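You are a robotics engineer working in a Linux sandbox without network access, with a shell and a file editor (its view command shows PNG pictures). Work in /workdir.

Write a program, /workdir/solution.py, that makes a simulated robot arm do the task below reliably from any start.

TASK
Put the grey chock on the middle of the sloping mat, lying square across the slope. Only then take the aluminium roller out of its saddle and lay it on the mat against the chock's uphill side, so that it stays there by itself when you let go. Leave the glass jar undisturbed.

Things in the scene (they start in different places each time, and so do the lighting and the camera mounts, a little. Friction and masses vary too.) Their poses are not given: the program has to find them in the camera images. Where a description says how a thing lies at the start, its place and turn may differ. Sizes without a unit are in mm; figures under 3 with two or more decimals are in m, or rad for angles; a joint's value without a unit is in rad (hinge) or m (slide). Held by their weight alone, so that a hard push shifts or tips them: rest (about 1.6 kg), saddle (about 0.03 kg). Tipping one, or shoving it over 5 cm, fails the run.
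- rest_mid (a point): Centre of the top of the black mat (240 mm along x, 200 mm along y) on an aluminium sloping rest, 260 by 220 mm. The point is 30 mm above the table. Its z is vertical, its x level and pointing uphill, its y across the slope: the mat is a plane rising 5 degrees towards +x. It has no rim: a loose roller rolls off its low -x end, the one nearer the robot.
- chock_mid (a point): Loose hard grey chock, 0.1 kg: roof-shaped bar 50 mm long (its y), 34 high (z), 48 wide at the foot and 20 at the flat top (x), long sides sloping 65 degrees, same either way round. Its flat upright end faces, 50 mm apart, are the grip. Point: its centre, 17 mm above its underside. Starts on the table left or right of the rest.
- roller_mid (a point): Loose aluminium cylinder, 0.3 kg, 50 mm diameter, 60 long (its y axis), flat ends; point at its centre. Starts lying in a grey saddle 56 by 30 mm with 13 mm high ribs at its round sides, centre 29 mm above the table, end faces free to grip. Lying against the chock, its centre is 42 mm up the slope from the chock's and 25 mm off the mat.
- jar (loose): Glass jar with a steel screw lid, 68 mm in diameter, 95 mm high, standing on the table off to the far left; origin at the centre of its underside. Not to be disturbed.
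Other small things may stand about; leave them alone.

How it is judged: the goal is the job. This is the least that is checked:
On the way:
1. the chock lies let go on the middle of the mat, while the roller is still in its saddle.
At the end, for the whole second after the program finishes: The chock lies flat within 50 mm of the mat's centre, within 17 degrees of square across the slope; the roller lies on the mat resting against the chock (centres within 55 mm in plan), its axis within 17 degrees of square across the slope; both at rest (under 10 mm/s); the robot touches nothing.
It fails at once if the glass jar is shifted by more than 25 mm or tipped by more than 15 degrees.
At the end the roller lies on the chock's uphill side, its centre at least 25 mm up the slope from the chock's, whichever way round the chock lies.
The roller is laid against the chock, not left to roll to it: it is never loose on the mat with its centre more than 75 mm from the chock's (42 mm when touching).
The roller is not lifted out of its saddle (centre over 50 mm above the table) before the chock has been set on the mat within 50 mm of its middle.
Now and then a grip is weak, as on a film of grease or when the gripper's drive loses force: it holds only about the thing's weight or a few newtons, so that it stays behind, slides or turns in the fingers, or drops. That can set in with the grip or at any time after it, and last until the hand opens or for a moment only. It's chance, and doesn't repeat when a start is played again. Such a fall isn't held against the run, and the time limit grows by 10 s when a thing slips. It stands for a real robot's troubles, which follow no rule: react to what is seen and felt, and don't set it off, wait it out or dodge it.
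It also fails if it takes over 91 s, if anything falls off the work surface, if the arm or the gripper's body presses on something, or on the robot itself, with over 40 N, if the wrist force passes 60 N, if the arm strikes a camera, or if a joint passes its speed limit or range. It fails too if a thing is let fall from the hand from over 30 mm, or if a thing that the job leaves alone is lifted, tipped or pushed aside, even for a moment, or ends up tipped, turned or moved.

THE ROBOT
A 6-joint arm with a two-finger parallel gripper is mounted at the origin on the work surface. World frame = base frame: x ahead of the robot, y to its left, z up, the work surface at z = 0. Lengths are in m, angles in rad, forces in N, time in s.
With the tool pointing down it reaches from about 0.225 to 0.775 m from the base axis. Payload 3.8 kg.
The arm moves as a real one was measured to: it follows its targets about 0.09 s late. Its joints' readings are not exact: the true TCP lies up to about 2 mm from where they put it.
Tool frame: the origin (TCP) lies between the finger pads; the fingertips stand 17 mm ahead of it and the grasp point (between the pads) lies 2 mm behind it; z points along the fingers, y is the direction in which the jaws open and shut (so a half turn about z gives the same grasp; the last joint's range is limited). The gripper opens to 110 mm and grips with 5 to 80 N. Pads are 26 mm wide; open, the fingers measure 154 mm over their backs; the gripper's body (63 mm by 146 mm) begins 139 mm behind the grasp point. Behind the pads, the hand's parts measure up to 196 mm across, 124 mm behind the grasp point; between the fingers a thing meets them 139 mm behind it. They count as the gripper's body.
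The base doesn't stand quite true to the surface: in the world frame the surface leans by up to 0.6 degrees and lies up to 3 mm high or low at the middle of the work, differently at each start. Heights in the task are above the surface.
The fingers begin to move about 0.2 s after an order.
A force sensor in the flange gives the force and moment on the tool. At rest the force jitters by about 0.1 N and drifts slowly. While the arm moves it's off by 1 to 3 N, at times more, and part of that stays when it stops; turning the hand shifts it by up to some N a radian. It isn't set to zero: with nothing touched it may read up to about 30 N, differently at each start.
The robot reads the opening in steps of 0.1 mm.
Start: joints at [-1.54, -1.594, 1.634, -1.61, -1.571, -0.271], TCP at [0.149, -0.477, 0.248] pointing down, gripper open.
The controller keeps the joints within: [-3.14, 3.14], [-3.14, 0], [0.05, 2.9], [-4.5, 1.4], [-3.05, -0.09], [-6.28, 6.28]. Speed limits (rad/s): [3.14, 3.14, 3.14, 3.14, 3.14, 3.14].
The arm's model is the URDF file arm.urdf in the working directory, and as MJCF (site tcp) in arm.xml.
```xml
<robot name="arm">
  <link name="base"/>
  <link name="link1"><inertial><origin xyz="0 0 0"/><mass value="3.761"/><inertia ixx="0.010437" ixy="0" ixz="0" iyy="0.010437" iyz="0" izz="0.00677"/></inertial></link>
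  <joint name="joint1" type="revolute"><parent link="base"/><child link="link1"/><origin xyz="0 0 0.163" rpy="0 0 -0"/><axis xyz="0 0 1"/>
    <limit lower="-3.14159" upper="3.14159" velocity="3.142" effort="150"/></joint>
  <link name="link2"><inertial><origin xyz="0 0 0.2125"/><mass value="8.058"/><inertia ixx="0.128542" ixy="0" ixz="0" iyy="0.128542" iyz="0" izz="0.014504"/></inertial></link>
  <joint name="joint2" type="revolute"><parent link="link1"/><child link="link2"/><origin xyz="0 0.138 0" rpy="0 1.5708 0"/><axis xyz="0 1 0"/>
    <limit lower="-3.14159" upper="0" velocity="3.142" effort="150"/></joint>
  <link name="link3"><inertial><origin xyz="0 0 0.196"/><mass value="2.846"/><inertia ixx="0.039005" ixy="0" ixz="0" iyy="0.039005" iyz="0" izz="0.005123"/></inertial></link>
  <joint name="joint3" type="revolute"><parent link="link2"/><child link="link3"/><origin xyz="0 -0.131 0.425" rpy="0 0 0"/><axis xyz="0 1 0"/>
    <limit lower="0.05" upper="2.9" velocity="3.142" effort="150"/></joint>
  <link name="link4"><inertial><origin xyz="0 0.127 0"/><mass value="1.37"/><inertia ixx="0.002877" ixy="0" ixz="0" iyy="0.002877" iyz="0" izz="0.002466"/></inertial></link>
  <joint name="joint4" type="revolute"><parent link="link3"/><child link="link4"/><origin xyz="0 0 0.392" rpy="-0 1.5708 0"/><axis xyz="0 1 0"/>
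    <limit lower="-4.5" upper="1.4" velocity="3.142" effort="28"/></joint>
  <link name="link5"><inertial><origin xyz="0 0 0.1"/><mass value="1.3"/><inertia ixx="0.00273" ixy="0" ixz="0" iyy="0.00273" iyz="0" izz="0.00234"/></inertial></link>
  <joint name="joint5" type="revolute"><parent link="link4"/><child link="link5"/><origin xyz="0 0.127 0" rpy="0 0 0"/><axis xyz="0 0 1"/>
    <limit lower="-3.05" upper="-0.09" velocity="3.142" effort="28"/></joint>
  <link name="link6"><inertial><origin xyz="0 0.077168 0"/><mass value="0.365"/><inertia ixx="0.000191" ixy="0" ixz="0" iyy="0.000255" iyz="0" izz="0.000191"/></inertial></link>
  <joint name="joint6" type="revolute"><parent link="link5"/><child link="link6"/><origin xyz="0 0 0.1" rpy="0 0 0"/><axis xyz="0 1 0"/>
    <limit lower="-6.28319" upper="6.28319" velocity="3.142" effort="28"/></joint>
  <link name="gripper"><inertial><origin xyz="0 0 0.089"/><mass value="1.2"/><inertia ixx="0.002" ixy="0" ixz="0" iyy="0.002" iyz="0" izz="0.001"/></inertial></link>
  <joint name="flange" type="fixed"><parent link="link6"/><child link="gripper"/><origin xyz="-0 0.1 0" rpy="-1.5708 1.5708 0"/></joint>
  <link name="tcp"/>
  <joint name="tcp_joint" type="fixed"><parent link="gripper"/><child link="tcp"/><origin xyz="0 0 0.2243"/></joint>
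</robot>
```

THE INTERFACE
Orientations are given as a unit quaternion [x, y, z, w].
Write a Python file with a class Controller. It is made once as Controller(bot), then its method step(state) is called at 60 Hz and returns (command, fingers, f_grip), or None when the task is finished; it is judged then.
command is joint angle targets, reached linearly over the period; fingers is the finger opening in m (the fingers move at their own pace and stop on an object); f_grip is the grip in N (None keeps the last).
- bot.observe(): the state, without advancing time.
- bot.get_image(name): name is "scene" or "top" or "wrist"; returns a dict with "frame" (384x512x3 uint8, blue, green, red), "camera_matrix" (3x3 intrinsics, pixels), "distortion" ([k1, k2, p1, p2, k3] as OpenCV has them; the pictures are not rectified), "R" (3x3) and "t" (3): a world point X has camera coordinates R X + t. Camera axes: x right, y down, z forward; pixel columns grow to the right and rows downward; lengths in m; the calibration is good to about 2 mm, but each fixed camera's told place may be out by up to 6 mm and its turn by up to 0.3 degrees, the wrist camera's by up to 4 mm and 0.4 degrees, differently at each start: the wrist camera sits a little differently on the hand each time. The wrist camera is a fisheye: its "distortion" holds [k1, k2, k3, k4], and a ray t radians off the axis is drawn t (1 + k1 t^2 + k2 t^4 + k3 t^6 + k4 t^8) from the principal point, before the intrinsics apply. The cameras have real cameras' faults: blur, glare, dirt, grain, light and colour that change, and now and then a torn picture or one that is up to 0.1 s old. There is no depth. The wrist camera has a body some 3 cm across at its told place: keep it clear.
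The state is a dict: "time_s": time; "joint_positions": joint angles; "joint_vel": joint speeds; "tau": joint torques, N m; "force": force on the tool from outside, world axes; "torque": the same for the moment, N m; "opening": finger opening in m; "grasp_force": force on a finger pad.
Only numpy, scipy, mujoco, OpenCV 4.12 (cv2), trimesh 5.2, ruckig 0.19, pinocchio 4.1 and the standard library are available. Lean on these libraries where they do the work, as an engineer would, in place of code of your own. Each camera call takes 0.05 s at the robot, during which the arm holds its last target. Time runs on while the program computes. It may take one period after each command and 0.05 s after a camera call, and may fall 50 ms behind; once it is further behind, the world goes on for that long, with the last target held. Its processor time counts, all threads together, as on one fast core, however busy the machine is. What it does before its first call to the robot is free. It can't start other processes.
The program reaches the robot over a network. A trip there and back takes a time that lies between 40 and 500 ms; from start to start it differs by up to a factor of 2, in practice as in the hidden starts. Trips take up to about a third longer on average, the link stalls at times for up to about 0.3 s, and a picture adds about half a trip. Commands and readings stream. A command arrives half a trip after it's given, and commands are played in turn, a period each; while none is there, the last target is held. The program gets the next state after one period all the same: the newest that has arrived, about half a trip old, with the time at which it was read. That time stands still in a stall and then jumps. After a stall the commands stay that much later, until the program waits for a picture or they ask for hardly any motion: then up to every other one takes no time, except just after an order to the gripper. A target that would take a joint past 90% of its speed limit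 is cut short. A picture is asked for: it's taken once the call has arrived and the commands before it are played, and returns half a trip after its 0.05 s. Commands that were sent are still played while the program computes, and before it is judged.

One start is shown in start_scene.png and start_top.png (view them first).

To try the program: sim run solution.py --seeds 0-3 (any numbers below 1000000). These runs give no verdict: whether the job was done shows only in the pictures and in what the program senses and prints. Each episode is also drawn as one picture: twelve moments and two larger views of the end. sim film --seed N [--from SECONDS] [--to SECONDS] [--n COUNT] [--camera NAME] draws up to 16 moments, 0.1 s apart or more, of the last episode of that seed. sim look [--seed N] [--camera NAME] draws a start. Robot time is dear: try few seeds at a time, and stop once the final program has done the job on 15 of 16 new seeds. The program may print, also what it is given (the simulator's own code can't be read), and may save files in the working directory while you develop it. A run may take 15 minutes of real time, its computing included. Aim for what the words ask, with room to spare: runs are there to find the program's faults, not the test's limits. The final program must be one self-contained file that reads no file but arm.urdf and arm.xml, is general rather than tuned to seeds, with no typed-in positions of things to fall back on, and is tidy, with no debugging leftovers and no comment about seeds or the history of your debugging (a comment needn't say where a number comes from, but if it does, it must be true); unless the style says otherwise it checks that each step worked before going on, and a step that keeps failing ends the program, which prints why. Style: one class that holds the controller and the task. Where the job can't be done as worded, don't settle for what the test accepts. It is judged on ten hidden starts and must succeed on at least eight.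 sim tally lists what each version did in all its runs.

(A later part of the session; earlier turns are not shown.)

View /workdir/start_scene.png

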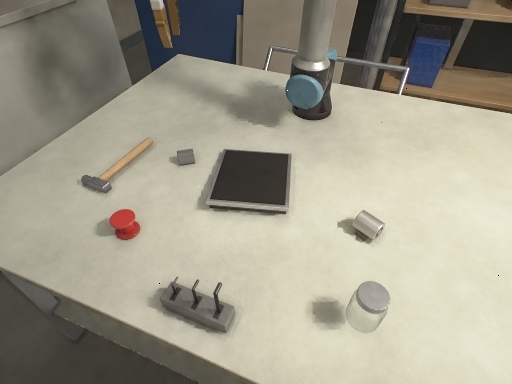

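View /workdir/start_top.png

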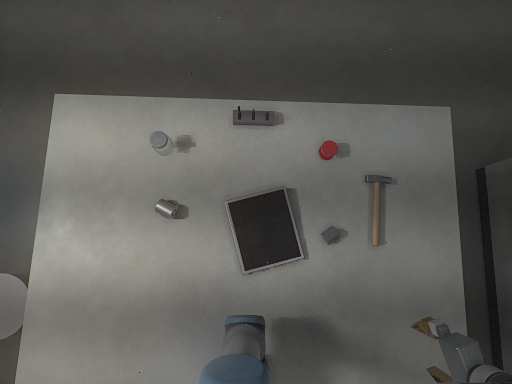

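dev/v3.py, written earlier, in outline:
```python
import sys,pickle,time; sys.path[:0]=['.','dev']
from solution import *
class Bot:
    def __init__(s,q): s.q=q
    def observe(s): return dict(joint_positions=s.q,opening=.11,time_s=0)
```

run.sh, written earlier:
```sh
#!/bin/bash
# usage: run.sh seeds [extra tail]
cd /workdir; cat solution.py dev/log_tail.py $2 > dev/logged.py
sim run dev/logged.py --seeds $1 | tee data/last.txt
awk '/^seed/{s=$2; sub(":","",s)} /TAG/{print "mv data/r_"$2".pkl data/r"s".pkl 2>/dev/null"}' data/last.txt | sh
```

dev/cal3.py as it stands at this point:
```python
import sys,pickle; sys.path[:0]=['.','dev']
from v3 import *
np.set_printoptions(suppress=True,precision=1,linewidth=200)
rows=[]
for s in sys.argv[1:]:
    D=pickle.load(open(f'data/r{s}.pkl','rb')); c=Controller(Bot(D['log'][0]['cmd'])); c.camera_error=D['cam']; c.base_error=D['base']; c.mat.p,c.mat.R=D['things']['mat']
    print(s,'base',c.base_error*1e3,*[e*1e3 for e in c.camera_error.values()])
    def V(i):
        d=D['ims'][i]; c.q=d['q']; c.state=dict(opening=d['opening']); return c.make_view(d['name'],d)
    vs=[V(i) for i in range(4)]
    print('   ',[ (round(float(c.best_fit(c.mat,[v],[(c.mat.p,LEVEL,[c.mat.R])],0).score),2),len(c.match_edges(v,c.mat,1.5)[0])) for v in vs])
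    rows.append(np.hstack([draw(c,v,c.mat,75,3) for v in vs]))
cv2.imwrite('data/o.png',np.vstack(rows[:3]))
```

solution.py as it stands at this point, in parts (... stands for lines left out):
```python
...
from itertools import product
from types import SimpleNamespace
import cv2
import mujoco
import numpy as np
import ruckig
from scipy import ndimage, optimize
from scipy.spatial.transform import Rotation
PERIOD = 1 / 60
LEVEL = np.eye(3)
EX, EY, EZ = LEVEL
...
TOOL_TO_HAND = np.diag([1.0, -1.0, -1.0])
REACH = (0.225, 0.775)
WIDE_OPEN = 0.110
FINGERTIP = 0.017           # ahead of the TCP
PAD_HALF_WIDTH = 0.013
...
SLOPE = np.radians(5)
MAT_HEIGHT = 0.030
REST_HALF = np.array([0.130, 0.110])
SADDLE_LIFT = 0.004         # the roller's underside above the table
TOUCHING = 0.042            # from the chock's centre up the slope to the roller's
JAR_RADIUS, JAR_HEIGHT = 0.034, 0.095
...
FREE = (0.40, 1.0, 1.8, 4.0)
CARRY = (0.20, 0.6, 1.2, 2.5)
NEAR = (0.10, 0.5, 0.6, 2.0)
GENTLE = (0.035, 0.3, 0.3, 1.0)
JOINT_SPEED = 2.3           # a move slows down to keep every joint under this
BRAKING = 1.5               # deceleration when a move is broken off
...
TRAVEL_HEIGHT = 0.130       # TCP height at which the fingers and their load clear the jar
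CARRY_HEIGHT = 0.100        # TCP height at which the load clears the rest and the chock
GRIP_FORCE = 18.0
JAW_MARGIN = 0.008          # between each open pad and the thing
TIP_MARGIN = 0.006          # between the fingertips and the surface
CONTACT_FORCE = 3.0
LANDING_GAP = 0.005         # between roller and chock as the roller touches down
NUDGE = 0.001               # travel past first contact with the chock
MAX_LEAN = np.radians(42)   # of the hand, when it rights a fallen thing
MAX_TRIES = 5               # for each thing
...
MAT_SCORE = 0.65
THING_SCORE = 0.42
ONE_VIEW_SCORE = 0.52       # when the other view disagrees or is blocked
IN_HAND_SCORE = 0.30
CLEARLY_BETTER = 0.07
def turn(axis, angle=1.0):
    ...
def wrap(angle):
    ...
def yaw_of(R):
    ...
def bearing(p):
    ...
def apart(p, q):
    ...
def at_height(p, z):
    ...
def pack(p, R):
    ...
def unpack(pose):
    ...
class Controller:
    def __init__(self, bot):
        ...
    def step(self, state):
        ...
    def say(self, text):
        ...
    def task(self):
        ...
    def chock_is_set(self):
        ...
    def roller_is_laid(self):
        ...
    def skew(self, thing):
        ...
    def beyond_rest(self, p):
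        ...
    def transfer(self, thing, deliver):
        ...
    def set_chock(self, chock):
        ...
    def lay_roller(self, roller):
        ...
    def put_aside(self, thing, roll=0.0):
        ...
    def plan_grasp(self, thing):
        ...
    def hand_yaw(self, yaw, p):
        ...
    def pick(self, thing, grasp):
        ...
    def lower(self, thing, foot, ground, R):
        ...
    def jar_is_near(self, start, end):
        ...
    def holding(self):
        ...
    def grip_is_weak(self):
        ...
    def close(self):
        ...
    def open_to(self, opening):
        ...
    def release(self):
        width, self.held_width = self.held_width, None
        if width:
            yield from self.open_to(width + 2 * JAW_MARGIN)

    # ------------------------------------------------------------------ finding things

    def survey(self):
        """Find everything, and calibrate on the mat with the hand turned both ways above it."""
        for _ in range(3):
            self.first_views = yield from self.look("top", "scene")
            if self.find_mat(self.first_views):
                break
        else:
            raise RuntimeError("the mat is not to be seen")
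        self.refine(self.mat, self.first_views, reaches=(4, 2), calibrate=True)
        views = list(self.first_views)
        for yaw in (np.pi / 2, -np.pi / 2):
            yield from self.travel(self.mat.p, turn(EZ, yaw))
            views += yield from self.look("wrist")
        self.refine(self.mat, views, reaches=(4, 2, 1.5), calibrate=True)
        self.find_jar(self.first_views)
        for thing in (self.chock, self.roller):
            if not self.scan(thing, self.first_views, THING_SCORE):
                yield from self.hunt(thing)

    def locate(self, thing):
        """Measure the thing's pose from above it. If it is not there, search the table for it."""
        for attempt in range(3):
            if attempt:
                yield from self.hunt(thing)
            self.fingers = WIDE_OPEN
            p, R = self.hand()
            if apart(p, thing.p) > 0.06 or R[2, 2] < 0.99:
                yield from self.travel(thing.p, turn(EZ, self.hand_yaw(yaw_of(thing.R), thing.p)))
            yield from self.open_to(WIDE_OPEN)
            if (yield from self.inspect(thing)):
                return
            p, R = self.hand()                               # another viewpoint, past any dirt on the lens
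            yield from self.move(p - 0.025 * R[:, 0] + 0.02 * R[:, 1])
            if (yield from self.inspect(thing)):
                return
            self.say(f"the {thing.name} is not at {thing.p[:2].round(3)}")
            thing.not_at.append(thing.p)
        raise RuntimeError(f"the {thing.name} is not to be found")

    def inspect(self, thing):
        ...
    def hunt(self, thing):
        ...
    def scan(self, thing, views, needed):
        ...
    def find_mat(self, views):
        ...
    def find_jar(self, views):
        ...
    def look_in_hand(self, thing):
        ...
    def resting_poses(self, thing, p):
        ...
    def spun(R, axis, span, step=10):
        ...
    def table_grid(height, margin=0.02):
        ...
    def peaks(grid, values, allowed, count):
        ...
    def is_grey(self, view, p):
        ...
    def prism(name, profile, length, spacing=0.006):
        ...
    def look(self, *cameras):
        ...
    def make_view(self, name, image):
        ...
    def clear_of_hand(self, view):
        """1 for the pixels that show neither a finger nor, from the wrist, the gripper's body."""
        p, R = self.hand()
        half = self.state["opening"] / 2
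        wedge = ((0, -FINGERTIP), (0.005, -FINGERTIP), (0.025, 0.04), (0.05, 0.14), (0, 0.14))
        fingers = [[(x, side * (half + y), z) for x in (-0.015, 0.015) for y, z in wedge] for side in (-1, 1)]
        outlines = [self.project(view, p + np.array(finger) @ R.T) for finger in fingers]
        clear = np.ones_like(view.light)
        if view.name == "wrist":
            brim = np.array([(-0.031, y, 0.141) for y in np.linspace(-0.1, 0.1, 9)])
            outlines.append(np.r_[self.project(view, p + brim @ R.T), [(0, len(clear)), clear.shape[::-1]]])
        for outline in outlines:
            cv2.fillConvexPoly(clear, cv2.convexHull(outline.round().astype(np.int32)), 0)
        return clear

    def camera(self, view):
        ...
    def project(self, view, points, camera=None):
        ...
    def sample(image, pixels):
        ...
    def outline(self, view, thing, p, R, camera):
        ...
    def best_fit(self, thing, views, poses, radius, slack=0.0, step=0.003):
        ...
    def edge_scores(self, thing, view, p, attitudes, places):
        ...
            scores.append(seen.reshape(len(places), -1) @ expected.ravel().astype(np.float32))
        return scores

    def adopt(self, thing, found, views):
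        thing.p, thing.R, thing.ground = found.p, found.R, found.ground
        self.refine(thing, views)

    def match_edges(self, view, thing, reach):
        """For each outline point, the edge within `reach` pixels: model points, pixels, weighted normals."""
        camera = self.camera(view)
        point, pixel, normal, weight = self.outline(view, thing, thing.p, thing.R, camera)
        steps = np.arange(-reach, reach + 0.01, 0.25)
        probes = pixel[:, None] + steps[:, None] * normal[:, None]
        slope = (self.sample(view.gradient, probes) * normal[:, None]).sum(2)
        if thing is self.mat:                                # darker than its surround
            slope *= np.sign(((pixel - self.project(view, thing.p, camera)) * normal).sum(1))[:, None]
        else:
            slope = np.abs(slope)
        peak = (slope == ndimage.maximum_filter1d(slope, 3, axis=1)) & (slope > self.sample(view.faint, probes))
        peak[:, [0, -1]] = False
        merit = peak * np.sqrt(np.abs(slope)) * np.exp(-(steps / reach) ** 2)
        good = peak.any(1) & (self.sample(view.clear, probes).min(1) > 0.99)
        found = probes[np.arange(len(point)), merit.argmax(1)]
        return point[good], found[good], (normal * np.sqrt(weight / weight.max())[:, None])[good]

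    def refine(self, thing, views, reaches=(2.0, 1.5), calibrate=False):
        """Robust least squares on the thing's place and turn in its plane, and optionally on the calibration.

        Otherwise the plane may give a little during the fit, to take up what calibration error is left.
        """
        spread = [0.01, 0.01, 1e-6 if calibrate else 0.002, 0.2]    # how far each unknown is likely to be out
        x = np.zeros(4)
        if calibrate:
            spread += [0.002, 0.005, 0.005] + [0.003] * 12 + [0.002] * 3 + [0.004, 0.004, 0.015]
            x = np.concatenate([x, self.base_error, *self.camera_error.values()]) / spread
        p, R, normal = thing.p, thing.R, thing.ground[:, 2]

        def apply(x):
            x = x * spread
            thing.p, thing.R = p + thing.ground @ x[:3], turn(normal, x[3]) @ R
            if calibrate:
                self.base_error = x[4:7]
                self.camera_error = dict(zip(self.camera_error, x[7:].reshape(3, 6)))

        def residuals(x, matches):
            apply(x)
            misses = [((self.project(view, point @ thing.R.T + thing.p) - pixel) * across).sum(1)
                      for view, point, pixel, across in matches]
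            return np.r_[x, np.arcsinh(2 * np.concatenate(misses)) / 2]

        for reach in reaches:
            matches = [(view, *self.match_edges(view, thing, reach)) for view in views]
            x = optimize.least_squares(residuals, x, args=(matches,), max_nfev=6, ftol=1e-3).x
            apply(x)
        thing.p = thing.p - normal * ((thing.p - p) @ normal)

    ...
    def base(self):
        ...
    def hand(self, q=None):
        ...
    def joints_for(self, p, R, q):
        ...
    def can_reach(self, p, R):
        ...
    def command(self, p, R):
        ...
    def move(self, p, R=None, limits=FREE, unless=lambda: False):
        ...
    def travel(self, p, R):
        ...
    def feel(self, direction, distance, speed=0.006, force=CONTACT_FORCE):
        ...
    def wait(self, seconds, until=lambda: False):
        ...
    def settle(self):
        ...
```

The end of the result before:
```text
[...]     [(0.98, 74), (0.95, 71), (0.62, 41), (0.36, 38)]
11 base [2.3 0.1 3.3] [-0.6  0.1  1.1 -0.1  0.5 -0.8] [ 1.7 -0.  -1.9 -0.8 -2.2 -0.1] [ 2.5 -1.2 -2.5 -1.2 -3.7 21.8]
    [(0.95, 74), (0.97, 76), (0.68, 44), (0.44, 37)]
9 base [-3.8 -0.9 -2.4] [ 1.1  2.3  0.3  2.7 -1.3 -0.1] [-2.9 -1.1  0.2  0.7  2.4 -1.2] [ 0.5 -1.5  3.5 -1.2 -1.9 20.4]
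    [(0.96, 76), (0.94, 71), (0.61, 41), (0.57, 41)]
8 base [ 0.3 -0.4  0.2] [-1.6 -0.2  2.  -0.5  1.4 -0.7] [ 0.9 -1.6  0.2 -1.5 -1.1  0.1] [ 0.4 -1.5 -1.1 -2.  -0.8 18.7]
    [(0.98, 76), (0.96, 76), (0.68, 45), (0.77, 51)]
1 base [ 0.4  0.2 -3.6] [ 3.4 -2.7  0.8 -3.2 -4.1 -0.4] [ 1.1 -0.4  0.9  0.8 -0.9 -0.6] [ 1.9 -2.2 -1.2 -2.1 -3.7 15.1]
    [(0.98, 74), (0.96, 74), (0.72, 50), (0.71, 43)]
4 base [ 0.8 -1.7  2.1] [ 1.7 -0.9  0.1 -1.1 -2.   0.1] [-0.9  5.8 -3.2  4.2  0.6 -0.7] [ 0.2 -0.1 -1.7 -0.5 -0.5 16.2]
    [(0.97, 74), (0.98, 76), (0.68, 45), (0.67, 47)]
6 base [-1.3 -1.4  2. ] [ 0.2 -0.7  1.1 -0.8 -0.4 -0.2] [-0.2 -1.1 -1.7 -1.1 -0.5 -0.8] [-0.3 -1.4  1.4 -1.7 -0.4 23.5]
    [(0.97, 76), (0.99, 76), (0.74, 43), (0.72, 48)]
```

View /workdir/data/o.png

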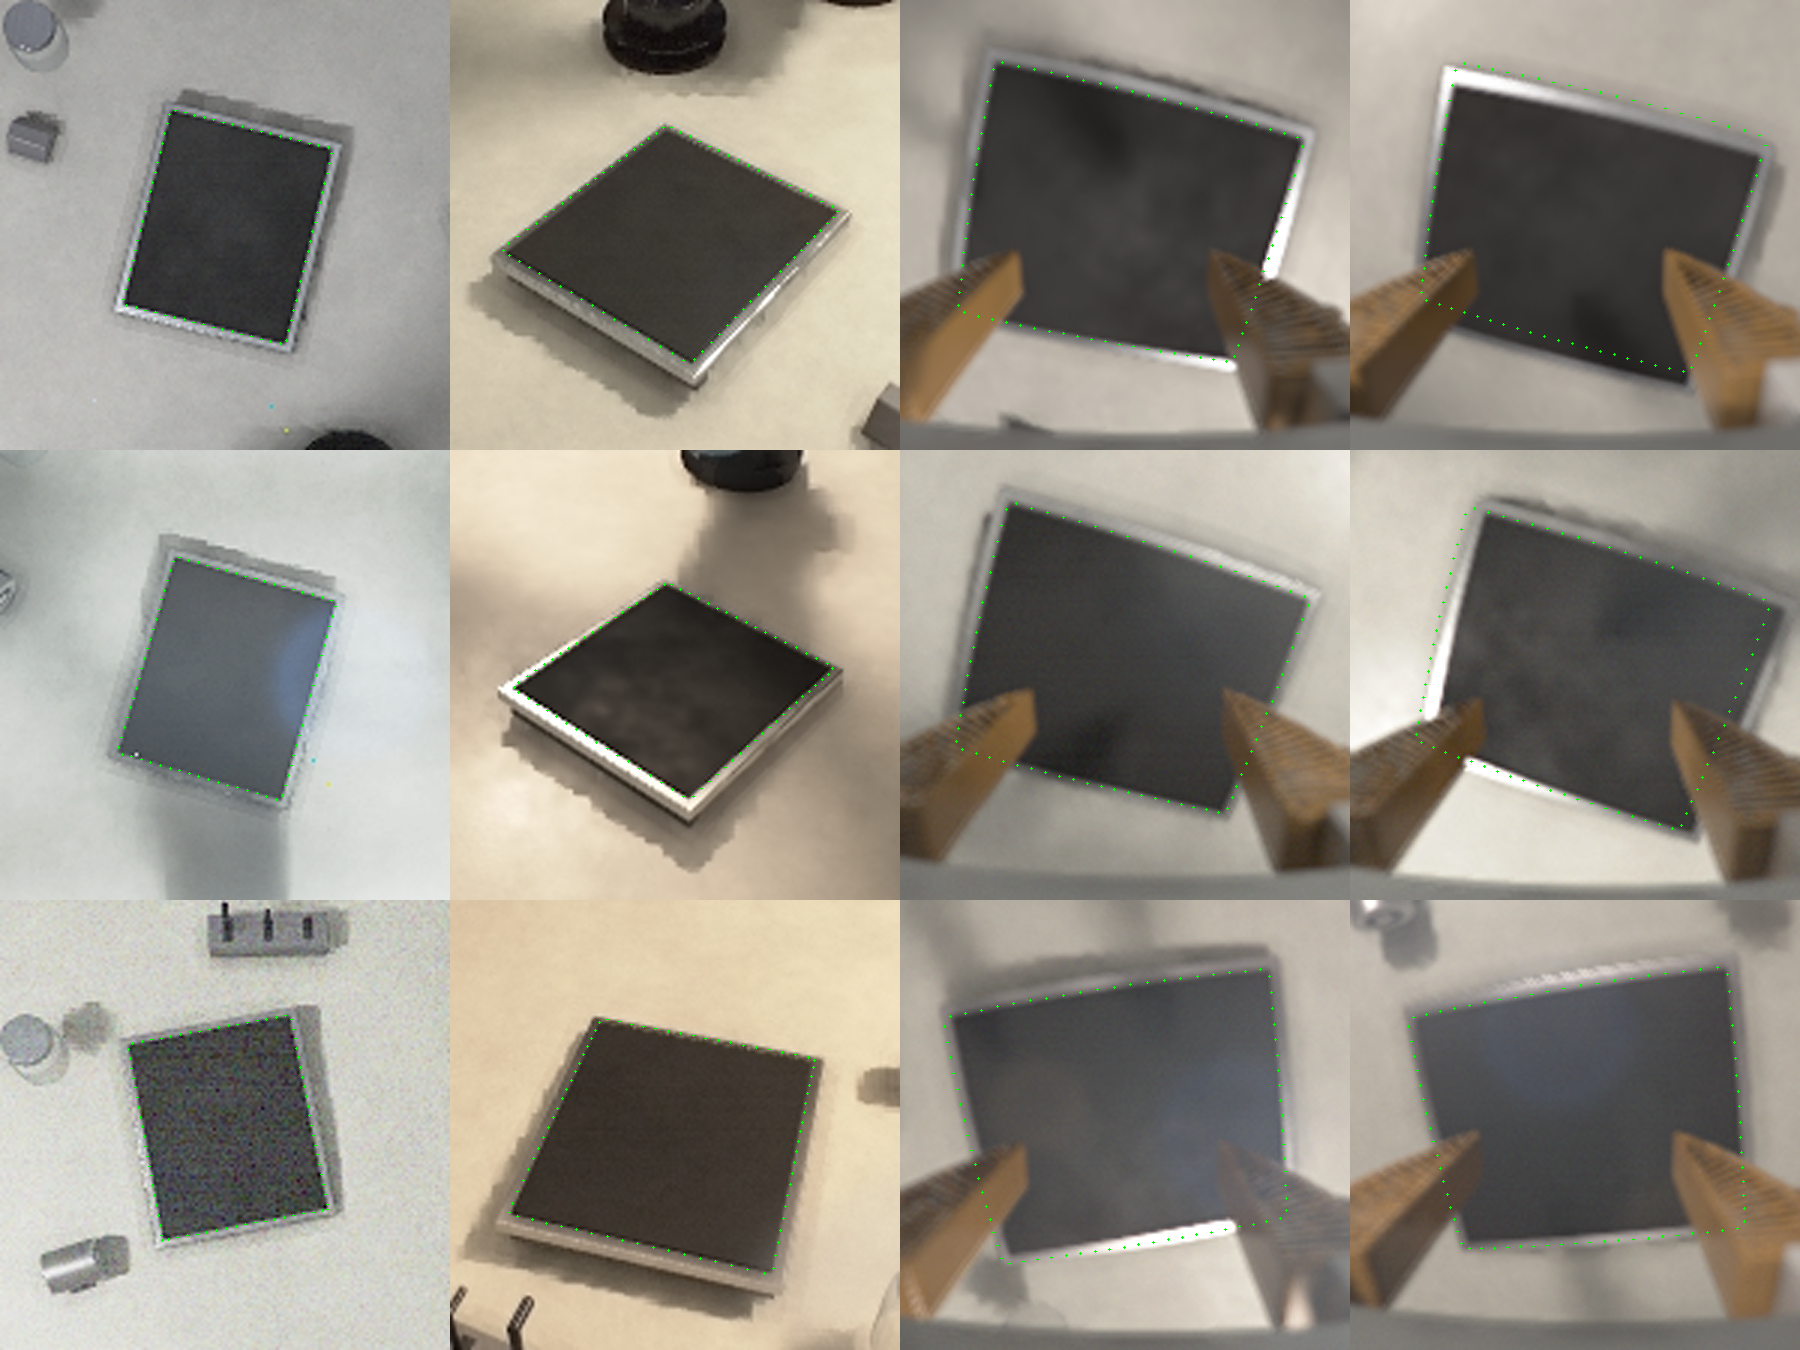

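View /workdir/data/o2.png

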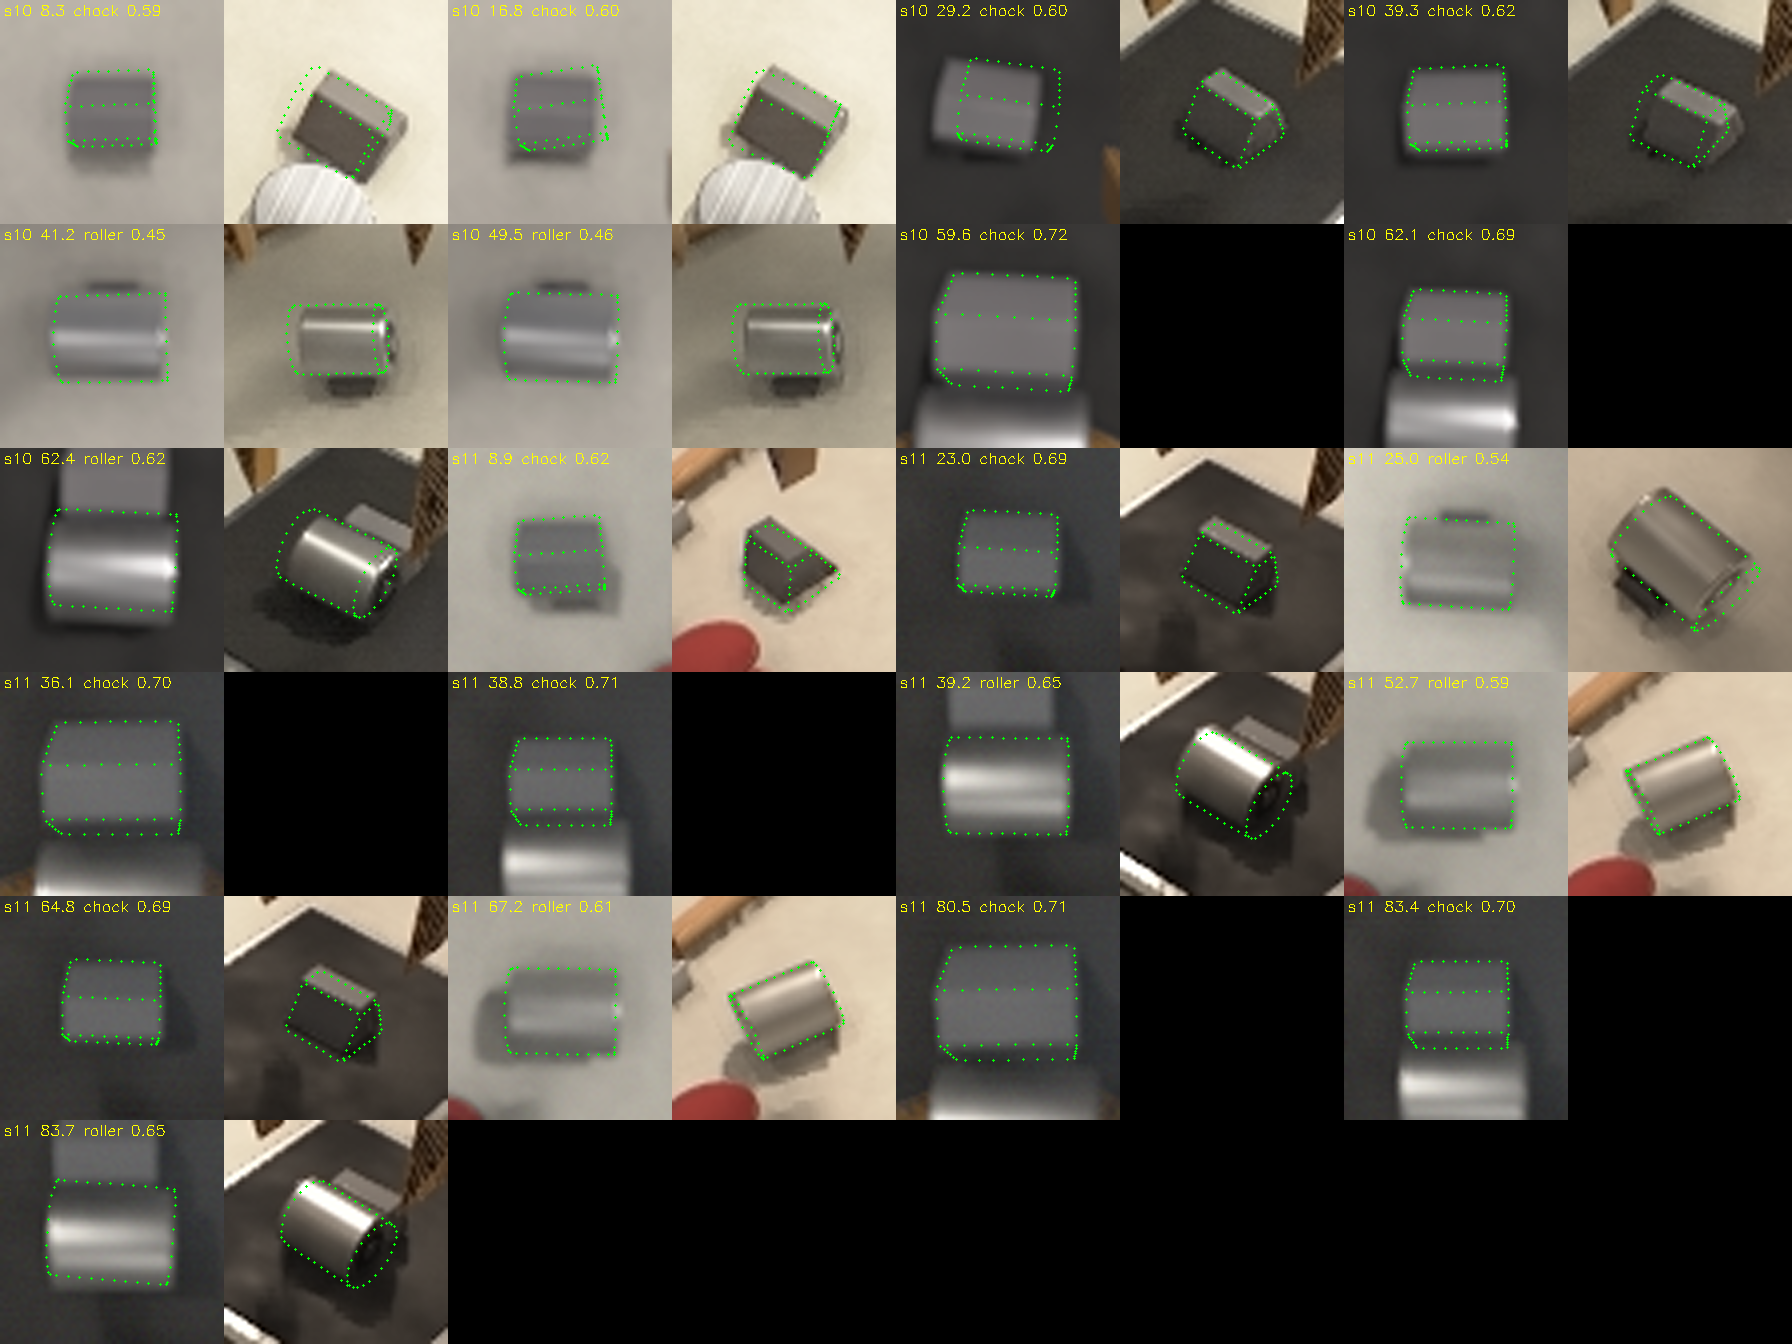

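```bash
cd /workdir; python - <<'E'
s=open('solution.py').read()
def rep(a,b):
    global s
    assert s.count(a)==1,(s.count(a),a)
    s=s.replace(a,b)
a=s.index("    def survey(self"); b=s.index("        self.find_jar(self.first_views)")
s=s[:a]+'''    def survey(self):
        """Find everything, and calibrate on the mat with the hand turned both ways above it."""
        for _ in range(3):
            self.first_views = yield from self.look("top", "scene")
            if self.find_mat(self.first_views):
                views = list(self.first_views)
                for yaw in (np.pi / 2, -np.pi / 2):
                    yield from self.travel(self.mat.p, turn(EZ, yaw))
                    views += yield from self.look("wrist")
                if self.calibrate(views):
                    break
                self.say("the cameras do not agree on the mat")
                yield from self.travel(*self.parking)
        else:
            raise RuntimeError("the mat is not to be seen well enough")
'''+s[b:]
rep('''    def locate(self''','''    def calibrate(self, views):
        """Fit the camera and base errors to the mat; returns whether its outline then fits in every view."""
        self.refine(self.mat, views, reaches=(12, 6, 3, 1.5), calibrate=True)
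        for view in views:
            pixel = self.outline(view, self.mat, self.mat.p, self.mat.R, self.camera(view))[1]
            if len(self.match_edges(view, self.mat, 1.5)[0]) < 0.75 * self.sample(view.clear, pixel[None]).sum():
                return False
        return True

    def locate(self''')
rep("""        if thing is self.mat:                                # darker than its surround
            slope *= np.sign(((pixel - self.project(view, thing.p, camera)) * normal).sum(1))[:, None]
        else:
            slope = np.abs(slope)
""","""        if thing is self.mat:                                # the strongest step from dark inside to light outside
            slope *= np.sign(((pixel - self.project(view, thing.p, camera)) * normal).sum(1))[:, None]
            merit = slope
        else:                                                # a near edge of either sign
            slope = np.abs(slope)
            merit = np.sqrt(slope) * np.exp(-(steps / reach) ** 2)
""")
rep("        merit = peak * np.sqrt(np.abs(slope)) * np.exp(-(steps / reach) ** 2)\n","")
rep("merit.argmax(1)]","(peak * merit).argmax(1)]")
rep("def residuals(x, matches):","def residuals(x, matches, tolerance):")
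rep("np.arcsinh(2 * np.concatenate(misses)) / 2]","tolerance * np.arcsinh(np.concatenate(misses) / tolerance)]")
rep("args=(matches,)","args=(matches, reach / 3)")
open('solution.py','w').write(s)
E
cat > dev/cal4.py <<'E'
import sys,pickle; sys.path[:0]=['.','dev']
from v3 import *
np.set_printoptions(suppress=True,precision=1,linewidth=200)
rng=np.random.default_rng(0)
for s in sys.argv[1:]:
    D=pickle.load(open(f'data/r{s}.pkl','rb')); res=[]
    for k in range(4):
        c=Controller(Bot(D['log'][0]['cmd']))
        def V(i):
            d=D['ims'][i]; c.q=d['q']; c.state=dict(opening=d['opening']); return c.make_view(d['name'],d)
        vs=[V(i) for i in range(4)]; assert c.find_mat(vs[:2])
        if k: c.mat.p=c.mat.p+np.r_[rng.choice([-.008,.008],2),0]; c.camera_error['wrist'][:2]=rng.choice([-.003,.003],2)
        t0=time.process_time(); ok=c.calibrate(vs); t0=time.process_time()-t0
        fr=[len(c.match_edges(v,c.mat,1.5)[0])/c.sample(v.clear,c.outline(v,c.mat,c.mat.p,c.mat.R,c.camera(v))[1][None]).sum() for v in vs]
        res.append((ok,c.mat.p))
        if not k:
            print(s,ok,np.round(fr,2).tolist(),'t%.2f'%t0,'base',c.base_error*1e3,'wrist',c.camera_error['wrist']*1e3,end=' ')
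            for name in ('chock','roller'):
                f=[f for f in D['fits'] if f[0]==name and f[1][0]>3 and len(f[1])==2]
                if f:
                    _,idx,p,R,_=f[0]; g=[c.best_fit(getattr(c,name),[V(i)],[(p,LEVEL,[R])],.012,step=.001).p for i in idx] if (setattr(c.chock,'tries',1) or 1) else 0
                    print(name,(g[0]-g[1])[:2]*1e3,end=' ')
    print([o for o,_ in res[1:]],np.ptp([p for _,p in res],axis=0)[:2]*1e3)
E
OMP_NUM_THREADS=1 python dev/cal4.py 0 1 2 3 4 5 6 7 8 9 10 11
```

```text
0 True [1.0, 0.9599999785423279, 0.9599999785423279, 0.949999988079071] t0.34 base [-2.2  1.1 -2.4] wrist [ 0.3 -2.2 -1.4 -2.9 -0.8 15.5] chock [ 1. -3.] roller [-3. -1.] [True, True, True] [0.1 0. ]
1 True [1.0, 0.9700000286102295, 0.9300000071525574, 0.8899999856948853] t0.41 base [ 0.3  0.2 -4. ] wrist [ 1.9 -2.2 -1.2 -2.2 -3.7 15.9] chock [ 1. -1.] roller [-2.  0.] [True, True, True] [0.1 0.1]
2 True [1.0, 0.9200000166893005, 0.8500000238418579, 0.8299999833106995] t0.46 base [-3.6 -5.1 -0.3] wrist [-2.9 -3.8  2.6 -4.2  3.7 26.1] chock [-5. -2.] roller [-5. -9.] [True, True, True] [0.2 0.1]
3 False [1.0, 0.6100000143051147, 0.8100000023841858, 0.7099999785423279] t0.48 base [0.9 0.6 0.5] wrist [ 0.6 -0.8 -1.5 -1.4 -1.2 19. ] chock [-1.  7.] roller [0. 8.] [False, False, False] [0. 0.]
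4 True [1.0, 1.0, 0.8999999761581421, 0.9700000286102295] t0.32 base [ 0.8 -1.8  2. ] wrist [ 0.3 -0.1 -1.6 -0.5 -0.6 16.5] chock [-1.  0.] roller [14.  0.] [True, True, True] [0. 0.]
5 True [1.0, 0.8799999952316284, 0.8600000143051147, 0.9300000071525574] t0.37 base [ 0.6 -1.4 -5.3] wrist [-0.4  1.9 -1.9  2.4  0.3 23.3] chock [-5. -4.] roller [0. 1.] [True, True, True] [0. 0.]
6 True [1.0, 1.0, 0.8500000238418579, 0.9100000262260437] t0.30 base [-1.4 -1.4  2.1] wrist [-0.3 -1.4  1.5 -1.9 -0.5 23.3] chock [1. 1.] [True, True, True] [0. 0.]
7 True [1.0, 1.0, 0.9100000262260437, 0.8500000238418579] t0.32 base [-1.5  2.6  0.7] wrist [ 0.6 -1.  -1.3 -1.8 -1.5 16.5] chock [-1.  0.] roller [-4. -4.] [True, True, True] [0.1 0.1]
8 True [1.0, 1.0, 0.9300000071525574, 0.8700000047683716] t0.31 base [ 0.3 -0.8 -0.2] wrist [ 0.4 -1.5 -1.  -2.  -1.  18.8] chock [2. 2.] roller [-10.   5.] [True, True, True] [0.1 0. ]
9 False [1.0, 0.949999988079071, 0.8100000023841858, 0.7400000095367432] t0.47 base [-1.2 -1.  -4.8] wrist [-0.8 -0.3  0.3 -0.3  0.2 21.6] chock [-6. -1.] roller [-3.  2.] [False, False, False] [0. 0.]
10 True [1.0, 0.9100000262260437, 0.9300000071525574, 0.9399999976158142] t0.37 base [ 0.1  1.4 -3.5] wrist [ 2.2 -2.  -2.4 -2.7 -3.5 13.5] chock [ 1. -2.] roller [-2. -5.] [True, True, True] [0.  0.1]
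11 True [1.0, 1.0, 0.8899999856948853, 0.9599999785423279] t0.33 base [2.5 0.2 5.3] wrist [-1.6 -2.3 -3.4 -2.9  2.4 23.7] chock [0. 1.] roller [0. 1.] [True, True, True] [0.  0.1]
```

```bash
cd /workdir; python - <<'E'
s=open('solution.py').read()
a=s.index("    def match_edges(self"); b=s.index("    def refine(self")
s=s[:a]+'''    def match_edges(self, view, thing, reach):
        """For each outline point, the edge within `reach` pixels: model points, pixels, weighted normals."""
        camera = self.camera(view)
        point, pixel, normal, weight = self.outline(view, thing, thing.p, thing.R, camera)
        outward = ((pixel - self.project(view, thing.p, camera)) * normal).sum(1, keepdims=True) > 0
        normal = np.where(outward, normal, -normal)
        steps = np.arange(-reach, reach + 0.01, 0.25)
        probes = pixel[:, None] + steps[:, None] * normal[:, None]
        slope = (self.sample(view.gradient, probes) * normal[:, None]).sum(2)
        if thing is not self.mat:
            slope = np.abs(slope)
        contrast = slope / self.sample(view.faint, probes)
        peak = (slope == ndimage.maximum_filter1d(slope, 3, axis=1)) & (contrast > 1)
        peak[:, [0, -1]] = False
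        if thing is self.mat:                                # the first clear step out of the dark, not the rim's
            merit = contrast > 0.4 * (peak * contrast).max(1, keepdims=True)
        else:                                                # a strong, near edge of either sign
            merit = np.sqrt(slope) * np.exp(-(steps / reach) ** 2)
        good = peak.any(1) & (self.sample(view.clear, probes).min(1) > 0.99)
        found = probes[np.arange(len(point)), (peak * merit).argmax(1)]
        return point[good], found[good], (normal * np.sqrt(weight / weight.max())[:, None])[good]

'''+s[b:]
open('solution.py','w').write(s)
E
sed -i 's/np.round(fr,2).tolist()/[round(float(x),2) for x in fr]/' dev/cal4.py
OMP_NUM_THREADS=1 python dev/cal4.py 0 1 2 3 4 5 6 7 8 9 10 11
```

```text
0 True [1.0, 0.95, 0.96, 0.95] t0.32 base [-2.2  0.8 -2.7] wrist [ 0.3 -2.2 -1.4 -3.  -0.9 15.6] chock [ 1. -3.] roller [-3. -1.] [True, True, True] [0.1 0. ]
1 True [1.0, 0.97, 0.93, 0.89] t0.32 base [ 0.3  0.4 -3.6] wrist [ 1.8 -2.3 -1.2 -2.2 -3.7 16.2] chock [ 1. -1.] roller [-2.  0.] [True, True, True] [0. 0.]
2 True [1.0, 0.95, 0.78, 0.93] t0.37 base [-0.1 -2.  -2.3] wrist [-0.6 -2.  -2.  -1.9  0.9 25.4] chock [-1. -1.] roller [-3. -7.] [True, True, True] [0.  0.1]
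3 False [1.0, 0.91, 0.81, 0.71] t0.30 base [ 1.1  0.  -0.4] wrist [ 0.6 -0.9 -1.4 -1.6 -1.2 23.8] chock [-1. -1.] roller [1. 0.] [False, False, False] [0.  0.1]
4 True [1.0, 1.0, 0.9, 0.97] t0.32 base [ 0.8 -1.8  2.1] wrist [ 0.2 -0.1 -1.7 -0.4 -0.5 15.9] chock [-1.  0.] roller [14.  0.] [True, True, True] [0. 0.]
5 True [1.0, 0.86, 0.86, 0.93] t0.35 base [ 0.7 -1.7 -5.6] wrist [-0.3  1.9 -1.9  2.5  0.3 22.9] chock [-5. -3.] roller [0. 1.] [True, True, True] [0.1 0. ]
6 True [1.0, 1.0, 0.85, 0.91] t0.31 base [-1.3 -1.6  2. ] wrist [-0.3 -1.5  1.4 -1.8 -0.5 23.1] chock [1. 1.] [True, True, True] [0. 0.]
7 True [1.0, 1.0, 0.91, 0.85] t0.32 base [-1.5  2.6  0.6] wrist [ 0.5 -1.  -1.4 -1.8 -1.5 16.6] chock [-1.  0.] roller [-4. -4.] [True, True, True] [0. 0.]
8 True [1.0, 1.0, 0.93, 0.87] t0.30 base [ 0.2 -0.5  0.3] wrist [ 0.4 -1.5 -1.  -2.  -0.9 18.8] chock [2. 2.] roller [-9.  5.] [True, True, True] [0.1 0. ]
9 True [1.0, 0.95, 0.83, 0.75] t0.36 base [-1.  -1.1 -5. ] wrist [-0.9 -0.3  0.1  0.1  0.3 20.8] chock [-5. -1.] roller [-3.  2.] [True, True, True] [0.1 0. ]
10 True [1.0, 0.91, 0.93, 0.94] t0.37 base [ 0.1  1.4 -3.5] wrist [ 2.2 -2.  -2.4 -2.8 -3.5 13. ] chock [ 1. -2.] roller [-2. -5.] [True, True, True] [0.1 0. ]
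11 True [1.0, 1.0, 0.89, 0.96] t0.32 base [2.5 0.1 5.2] wrist [-1.5 -2.3 -3.4 -2.8  2.5 23.4] chock [0. 1.] roller [0. 1.] [True, True, True] [0.  0.1]
```

```bash
cd /workdir; cat > dev/cal5.py <<'E'
import sys,pickle; sys.path[:0]=['.','dev']
from v3 import *
np.set_printoptions(suppress=True,precision=1,linewidth=200)
rows=[]
def fits(c,vs):
    out=[]
    for v in vs:
        pix=c.outline(v,c.mat,c.mat.p,c.mat.R,c.camera(v))[1]
        out.append(round(float(len(c.match_edges(v,c.mat,1.5)[0])/(c.sample(cv2.erode(v.clear,np.ones((5,5))),pix[None])>.99).sum()),2))
    return out
for s in sys.argv[1:]:
    D=pickle.load(open(f'data/r{s}.pkl','rb')); c=Controller(Bot(D['log'][0]['cmd']))
    def V(i):
        d=D['ims'][i]; c.q=d['q']; c.state=dict(opening=d['opening']); return c.make_view(d['name'],d)
    vs=[V(i) for i in range(4)]; c.find_mat(vs[:2]); c.calibrate(vs); new=fits(c,vs)
    for v in vs[2:]:
        im=draw(c,v,c.mat,70,3); u0=c.project(v,c.mat.p).round()
        for u in (c.match_edges(v,c.mat,1.5)[1]-u0+70.5)*3: cv2.circle(im,(int(u[0]),int(u[1])),3,(0,0,255),1)
        rows.append(im)
    c.camera_error=D['cam']; c.base_error=D['base']; c.mat.p,c.mat.R=D['things']['mat']
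    print(s,'new',new,'old',fits(c,vs))
cv2.imwrite('data/o.png',np.vstack([np.hstack(rows[i:i+4]) for i in (0,4)]))
E
python dev/cal5.py 3 9 2 5 10 11 0 1 4 6 7 8
```

View /workdir/data/o.png

```text
3 new [1.0, 0.91, 0.95, 1.05] old [1.0, 0.91, 0.95, 1.05]
9 new [1.0, 0.95, 0.96, 0.92] old [1.0, 0.93, 0.98, 1.03]
2 new [1.0, 0.95, 0.85, 1.02] old [1.0, 0.95, 0.85, 1.02]
5 new [1.0, 0.86, 1.06, 1.0] old [1.0, 0.84, 1.06, 1.0]
10 new [1.0, 0.91, 1.06, 1.05] old [1.0, 0.93, 1.04, 0.83]
11 new [1.0, 1.0, 1.0, 1.04] old [1.0, 1.0, 1.0, 0.77]
0 new [1.0, 0.95, 1.07, 1.05] old [1.0, 0.95, 1.07, 1.05]
1 new [1.0, 0.97, 1.05, 0.98] old [1.0, 0.97, 1.05, 0.98]
4 new [1.0, 1.0, 1.02, 1.04] old [1.0, 1.0, 1.02, 1.04]
6 new [1.0, 1.0, 1.05, 1.05] old [1.0, 1.0, 1.05, 1.05]
7 new [1.0, 1.0, 1.02, 0.93] old [1.0, 1.0, 1.02, 0.93]
8 new [1.0, 1.0, 1.07, 1.1] old [1.0, 1.0, 1.07, 1.1]
```

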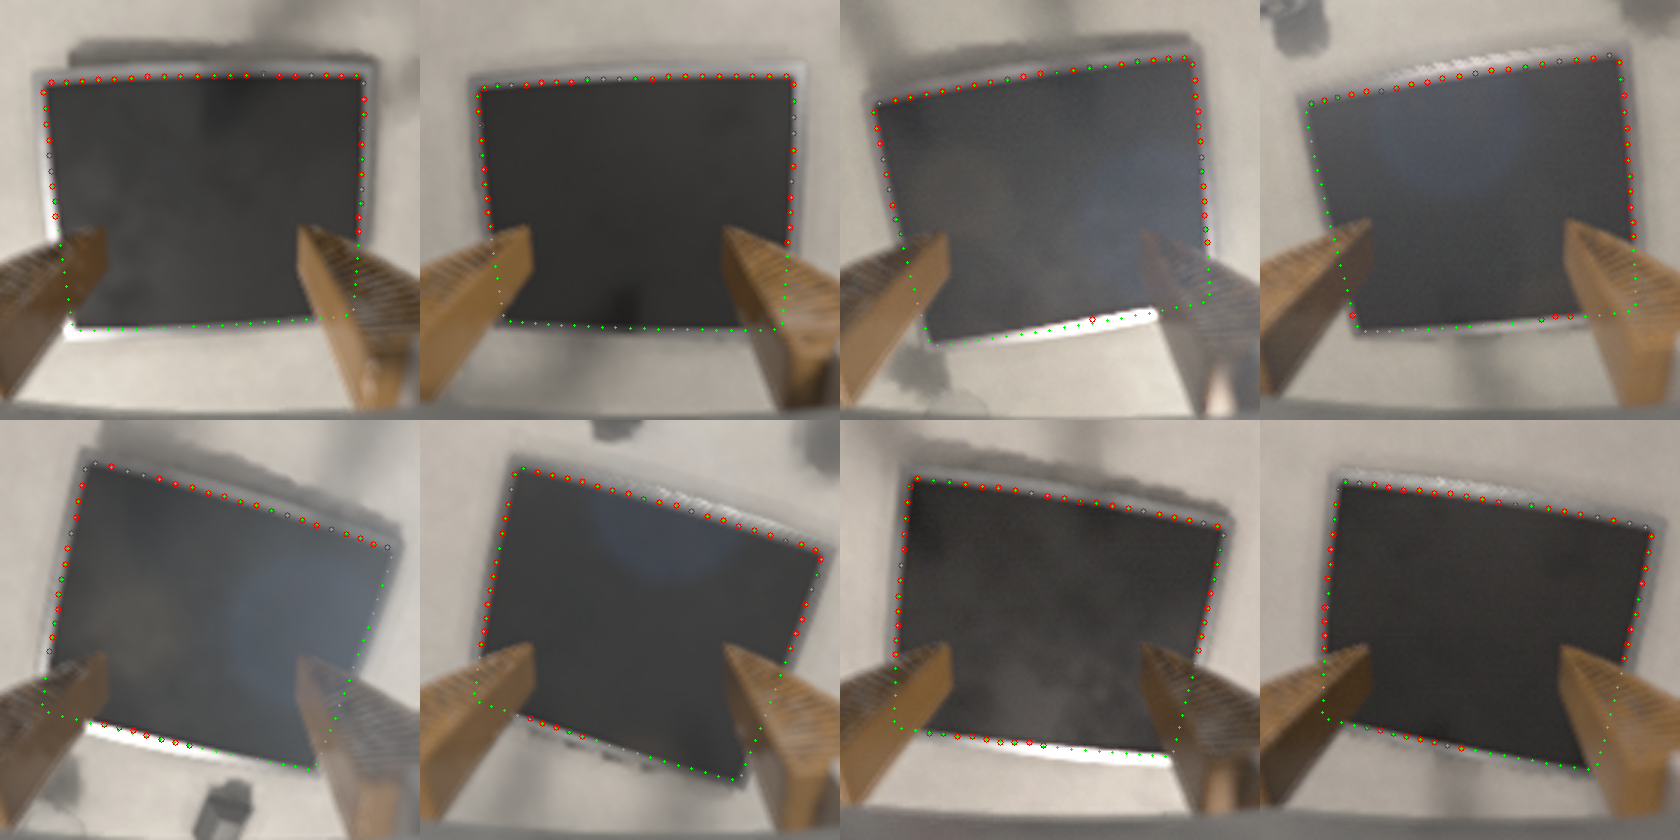

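```bash
cd /workdir; python - <<'E'
s=open('solution.py').read()
def rep(a,b):
    global s
    assert s.count(a)==1,(s.count(a),a)
    s=s.replace(a,b)
rep("""            pixel = self.outline(view, self.mat, self.mat.p, self.mat.R, self.camera(view))[1]
            if len(self.match_edges(view, self.mat, 1.5)[0]) < 0.75 * self.sample(view.clear, pixel[None]).sum():
                return False
""","""            _, pixel, _, weight = self.outline(view, self.mat, self.mat.p, self.mat.R, self.camera(view))
            in_sight = np.average(self.sample(view.clear, pixel[None])[0], weights=weight)
            if self.best_fit(self.mat, [view], [(self.mat.p, LEVEL, [self.mat.R])], 0).score < MAT_SCORE * in_sight:
                return False
""")
rep("""                for yaw in (np.pi / 2, -np.pi / 2):
                    yield from self.travel(self.mat.p, turn(EZ, yaw))
""","""                for R in (turn(EZ, np.pi / 2), turn(EZ, -np.pi / 2)):
                    yield from self.travel(self.mat.p + 0.02 * R[:, 0], R)
""")
rep("(-0.031, y, 0.141)","(-0.027, y, 0.141)")
open('solution.py','w').write(s)
s=open('dev/cal5.py').read()
a=s.index("        pix="); b=s.index("    return out")
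s=s[:a]+"""        _,pix,_,w=c.outline(v,c.mat,c.mat.p,c.mat.R,c.camera(v))
        out.append(round(float(c.best_fit(c.mat,[v],[(c.mat.p,LEVEL,[c.mat.R])],0).score/np.average(c.sample(v.clear,pix[None])[0],weights=w)),2))
"""+s[b:]
open('dev/cal5.py','w').write(s)
E
python dev/cal5.py 3 9 2 5 10 11 0 1 4 6 7 8;  OMP_NUM_THREADS=1 python dev/cal4.py 2 3 5 9 10 11 | cut -d']' -f2-; dev/run.sh 10,12,13
```

```text
3 new [0.98, 0.93, 0.98, 0.97] old [0.98, 0.93, 0.98, 0.97]
9 new [0.96, 0.94, 0.95, 0.94] old [0.96, 0.94, 0.8, 0.79]
2 new [0.97, 0.94, 0.93, 0.96] old [0.97, 0.93, 0.93, 0.96]
5 new [0.97, 0.95, 0.96, 0.97] old [0.97, 0.95, 0.96, 0.98]
10 new [0.98, 0.95, 0.97, 0.97] old [0.98, 0.95, 0.95, 0.5]
11 new [0.95, 0.96, 0.96, 0.96] old [0.95, 0.97, 0.96, 0.61]
0 new [0.96, 0.96, 0.97, 0.98] old [0.96, 0.96, 0.97, 0.98]
1 new [0.98, 0.96, 0.97, 0.97] old [0.98, 0.96, 0.97, 0.97]
4 new [0.97, 0.98, 0.97, 0.98] old [0.97, 0.98, 0.97, 0.98]
6 new [0.97, 0.99, 0.92, 0.97] old [0.97, 0.99, 0.92, 0.97]
7 new [0.98, 0.95, 0.97, 0.97] old [0.98, 0.95, 0.97, 0.97]
8 new [0.97, 0.96, 0.98, 0.97] old [0.98, 0.96, 0.98, 0.97]
 t0.43 base [ 0.  -2.1 -2.5] wrist [-0.6 -1.9 -2.1 -1.8  0.9 25.4] chock [ 0. -1.] roller [-3. -6.] [True, True, True] [0.1 0. ]
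 t0.34 base [ 1.2  0.3 -1.3] wrist [ 0.6 -0.9 -1.5 -1.3 -1.2 23.7] chock [-1. -1.] roller [1. 1.] [True, True, True] [0.1 0.1]
 t0.36 base [ 0.9 -1.3 -5.4] wrist [-0.5  1.9 -2.1  3.   0.1 21.5] chock [-5. -4.] roller [0. 1.] [True, True, True] [0.1 0. ]
 t0.43 base [-0.1  0.8 -4.6] wrist [-1.1 -0.  -1.1  1.5  0.9 20.8] chock [-6. -2.] roller [-2.  2.] [True, True, True] [0.2 0.1]
 t0.38 base [ 0.2  1.5 -3.3] wrist [ 2.1 -2.  -2.5 -2.5 -3.7 12.8] chock [ 2. -2.] roller [-2. -5.] [True, True, True] [0. 0.]
 t0.32 base [2.5 0.6 5.3] wrist [-1.6 -2.3 -3.5 -2.7  2.5 23.8] chock [0. 1.] roller [0. 1.] [True, True, True] [0. 0.]
seed 10: ran (37.38 s, 1.11 s of it while the program computed)
  peaks (forces smoothed over 0.04 s; joint_speed as a share of its limit): {'wrist_N': 17.93, 'joint_speed': 0.56}
  printed:
      5.8 s     [fit lid 0.65 [0.754 0.232 0.09 ]]
      5.8 s     [chock 0.70 [634.3 237.1  17. ] yaw -17 up [0. 0. 1.]]
      5.8 s     [roller 0.60 [ 553.7 -310.6   29. ] yaw 24 up [0. 0. 1.]]
      8.4 s     [chock 0.68 [635.4 236.6  17. ] yaw -16 up [0. 0. 1.]]
      8.4 s  picking up the chock at [0.635 0.237 0.017]
     18.7 s     [feel True 6.5 of 24.0]
     20.5 s     [chock 0.75 mat[-2.8  0.5 17. ] skew -0.0 up [0.1 0.  1. ]]
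     22.4 s     [roller 0.51 [ 551.8 -311.3   29. ] yaw 25 up [0. 0. 1.]]
     22.4 s  picking up the roller at [ 0.552 -0.311  0.029]
     32.6 s     [feel True 4.0 of 24.0]
     32.8 s     [chock 0.69 mat[-2.8  1.  17. ] skew -1.4 up [0.1 0.  1. ]]
     32.8 s  closing a gap of 5.0 mm to the chock
     35.4 s     [chock 0.71 mat[-5.4  0.7 17. ] skew -2.2 up [0.1 0.  1. ]]
     35.7 s     [roller 0.71 mat[39.   1.2 25. ] skew -0.0 up [0.1 0.  1. ]]
     35.7 s  done: chock 7 mm from the middle, roller 44 mm from it, off square by -2 and -0 degrees
    TAG 27956
seed 12: ran (41.47 s, 1.12 s of it while the program computed)
  peaks (forces smoothed over 0.04 s; joint_speed as a share of its limit): {'wrist_N': 24.29, 'joint_speed': 0.55}
  printed:
      6.1 s     [fit lid 0.56 [0.75  0.284 0.09 ]]
      6.1 s     [chock 0.76 [610.5 368.5  17. ] yaw -3 up [0. 0. 1.]]
      6.1 s     [roller 0.54 [ 637.5 -199.7   29. ] yaw 8 up [0. 0. 1.]]
      9.1 s     [chock 0.75 [610.6 369.   17. ] yaw -4 up [0. 0. 1.]]
      9.1 s  picking up the chock at [0.611 0.369 0.017]
     20.2 s     [feel True 6.0 of 24.0]
     22.1 s     [chock 0.67 mat[-0.1  0.4 17. ] skew 0.8 up [ 0.1 -0.   1. ]]
     24.3 s     [roller 0.57 [ 638.8 -199.8   29. ] yaw 8 up [0. 0. 1.]]
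     24.3 s  picking up the roller at [ 0.639 -0.2    0.029]
     36.1 s     [feel True 7.6 of 24.0]
     36.2 s     [chock 0.70 mat[-1.1  1.  17. ] skew 0.5 up [ 0.1 -0.   1. ]]
     36.2 s  closing a gap of 6.0 mm to the chock
     39.2 s     [chock 0.66 mat[-1.6  0.4 17. ] skew -0.5 up [0.1 0.  1. ]]
     39.5 s     [roller 0.74 mat[41.7  2.  25. ] skew -0.8 up [0.1 0.  1. ]]
     39.5 s  done: chock 3 mm from the middle, roller 42 mm from it, off square by -1 and -1 degrees
    TAG 10234
seed 13: ran (38.7 s, 1.07 s of it while the program computed)
  peaks (forces smoothed over 0.04 s; joint_speed as a share of its limit): {'wrist_N': 17.93, 'joint_speed': 0.56}
  printed:
      5.3 s     [fit lid 0.70 [0.67  0.356 0.09 ]]
      5.3 s     [chock 0.76 [478.  342.4  17. ] yaw 78 up [0. 0. 1.]]
      5.3 s     [roller 0.59 [ 583.9 -265.2   29. ] yaw -52 up [0. 0. 1.]]
      9.0 s     [chock 0.78 [477.7 343.1  17. ] yaw 79 up [0. 0. 1.]]
      9.0 s  picking up the chock at [0.478 0.343 0.017]
     20.1 s     [feel True 7.6 of 24.0]
     22.0 s     [chock 0.77 mat[ 1.2  0.7 17. ] skew -0.2 up [0.1 0.  1. ]]
     24.0 s     [roller 0.52 [ 583.8 -265.6   29. ] yaw -52 up [0. 0. 1.]]
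     24.0 s  picking up the roller at [ 0.584 -0.266  0.029]
     34.0 s     [feel True 4.6 of 24.0]
     34.1 s     [chock 0.87 mat[ 0.6  1.2 17. ] skew 0.5 up [ 0.1 -0.   1. ]]
     34.1 s  closing a gap of 5.5 mm to the chock
     36.7 s     [chock 0.74 mat[ 0.4  0.7 17. ] skew -0.0 up [0.1 0.  1. ]]
     37.0 s     [roller 0.70 mat[43.6  1.4 25. ] skew 0.5 up [ 0.1 -0.   1. ]]
     37.0 s  done: chock 1 mm from the middle, roller 42 mm from it, off square by -0 and 1 degrees
    TAG 09673
seed 10 drawn, picture: /workdir/pics/film_33_10.png
seed 12 drawn, picture: /workdir/pics/film_33_12.png
seed 13 drawn, picture: /workdir/pics/film_33_13.png
3 run
```

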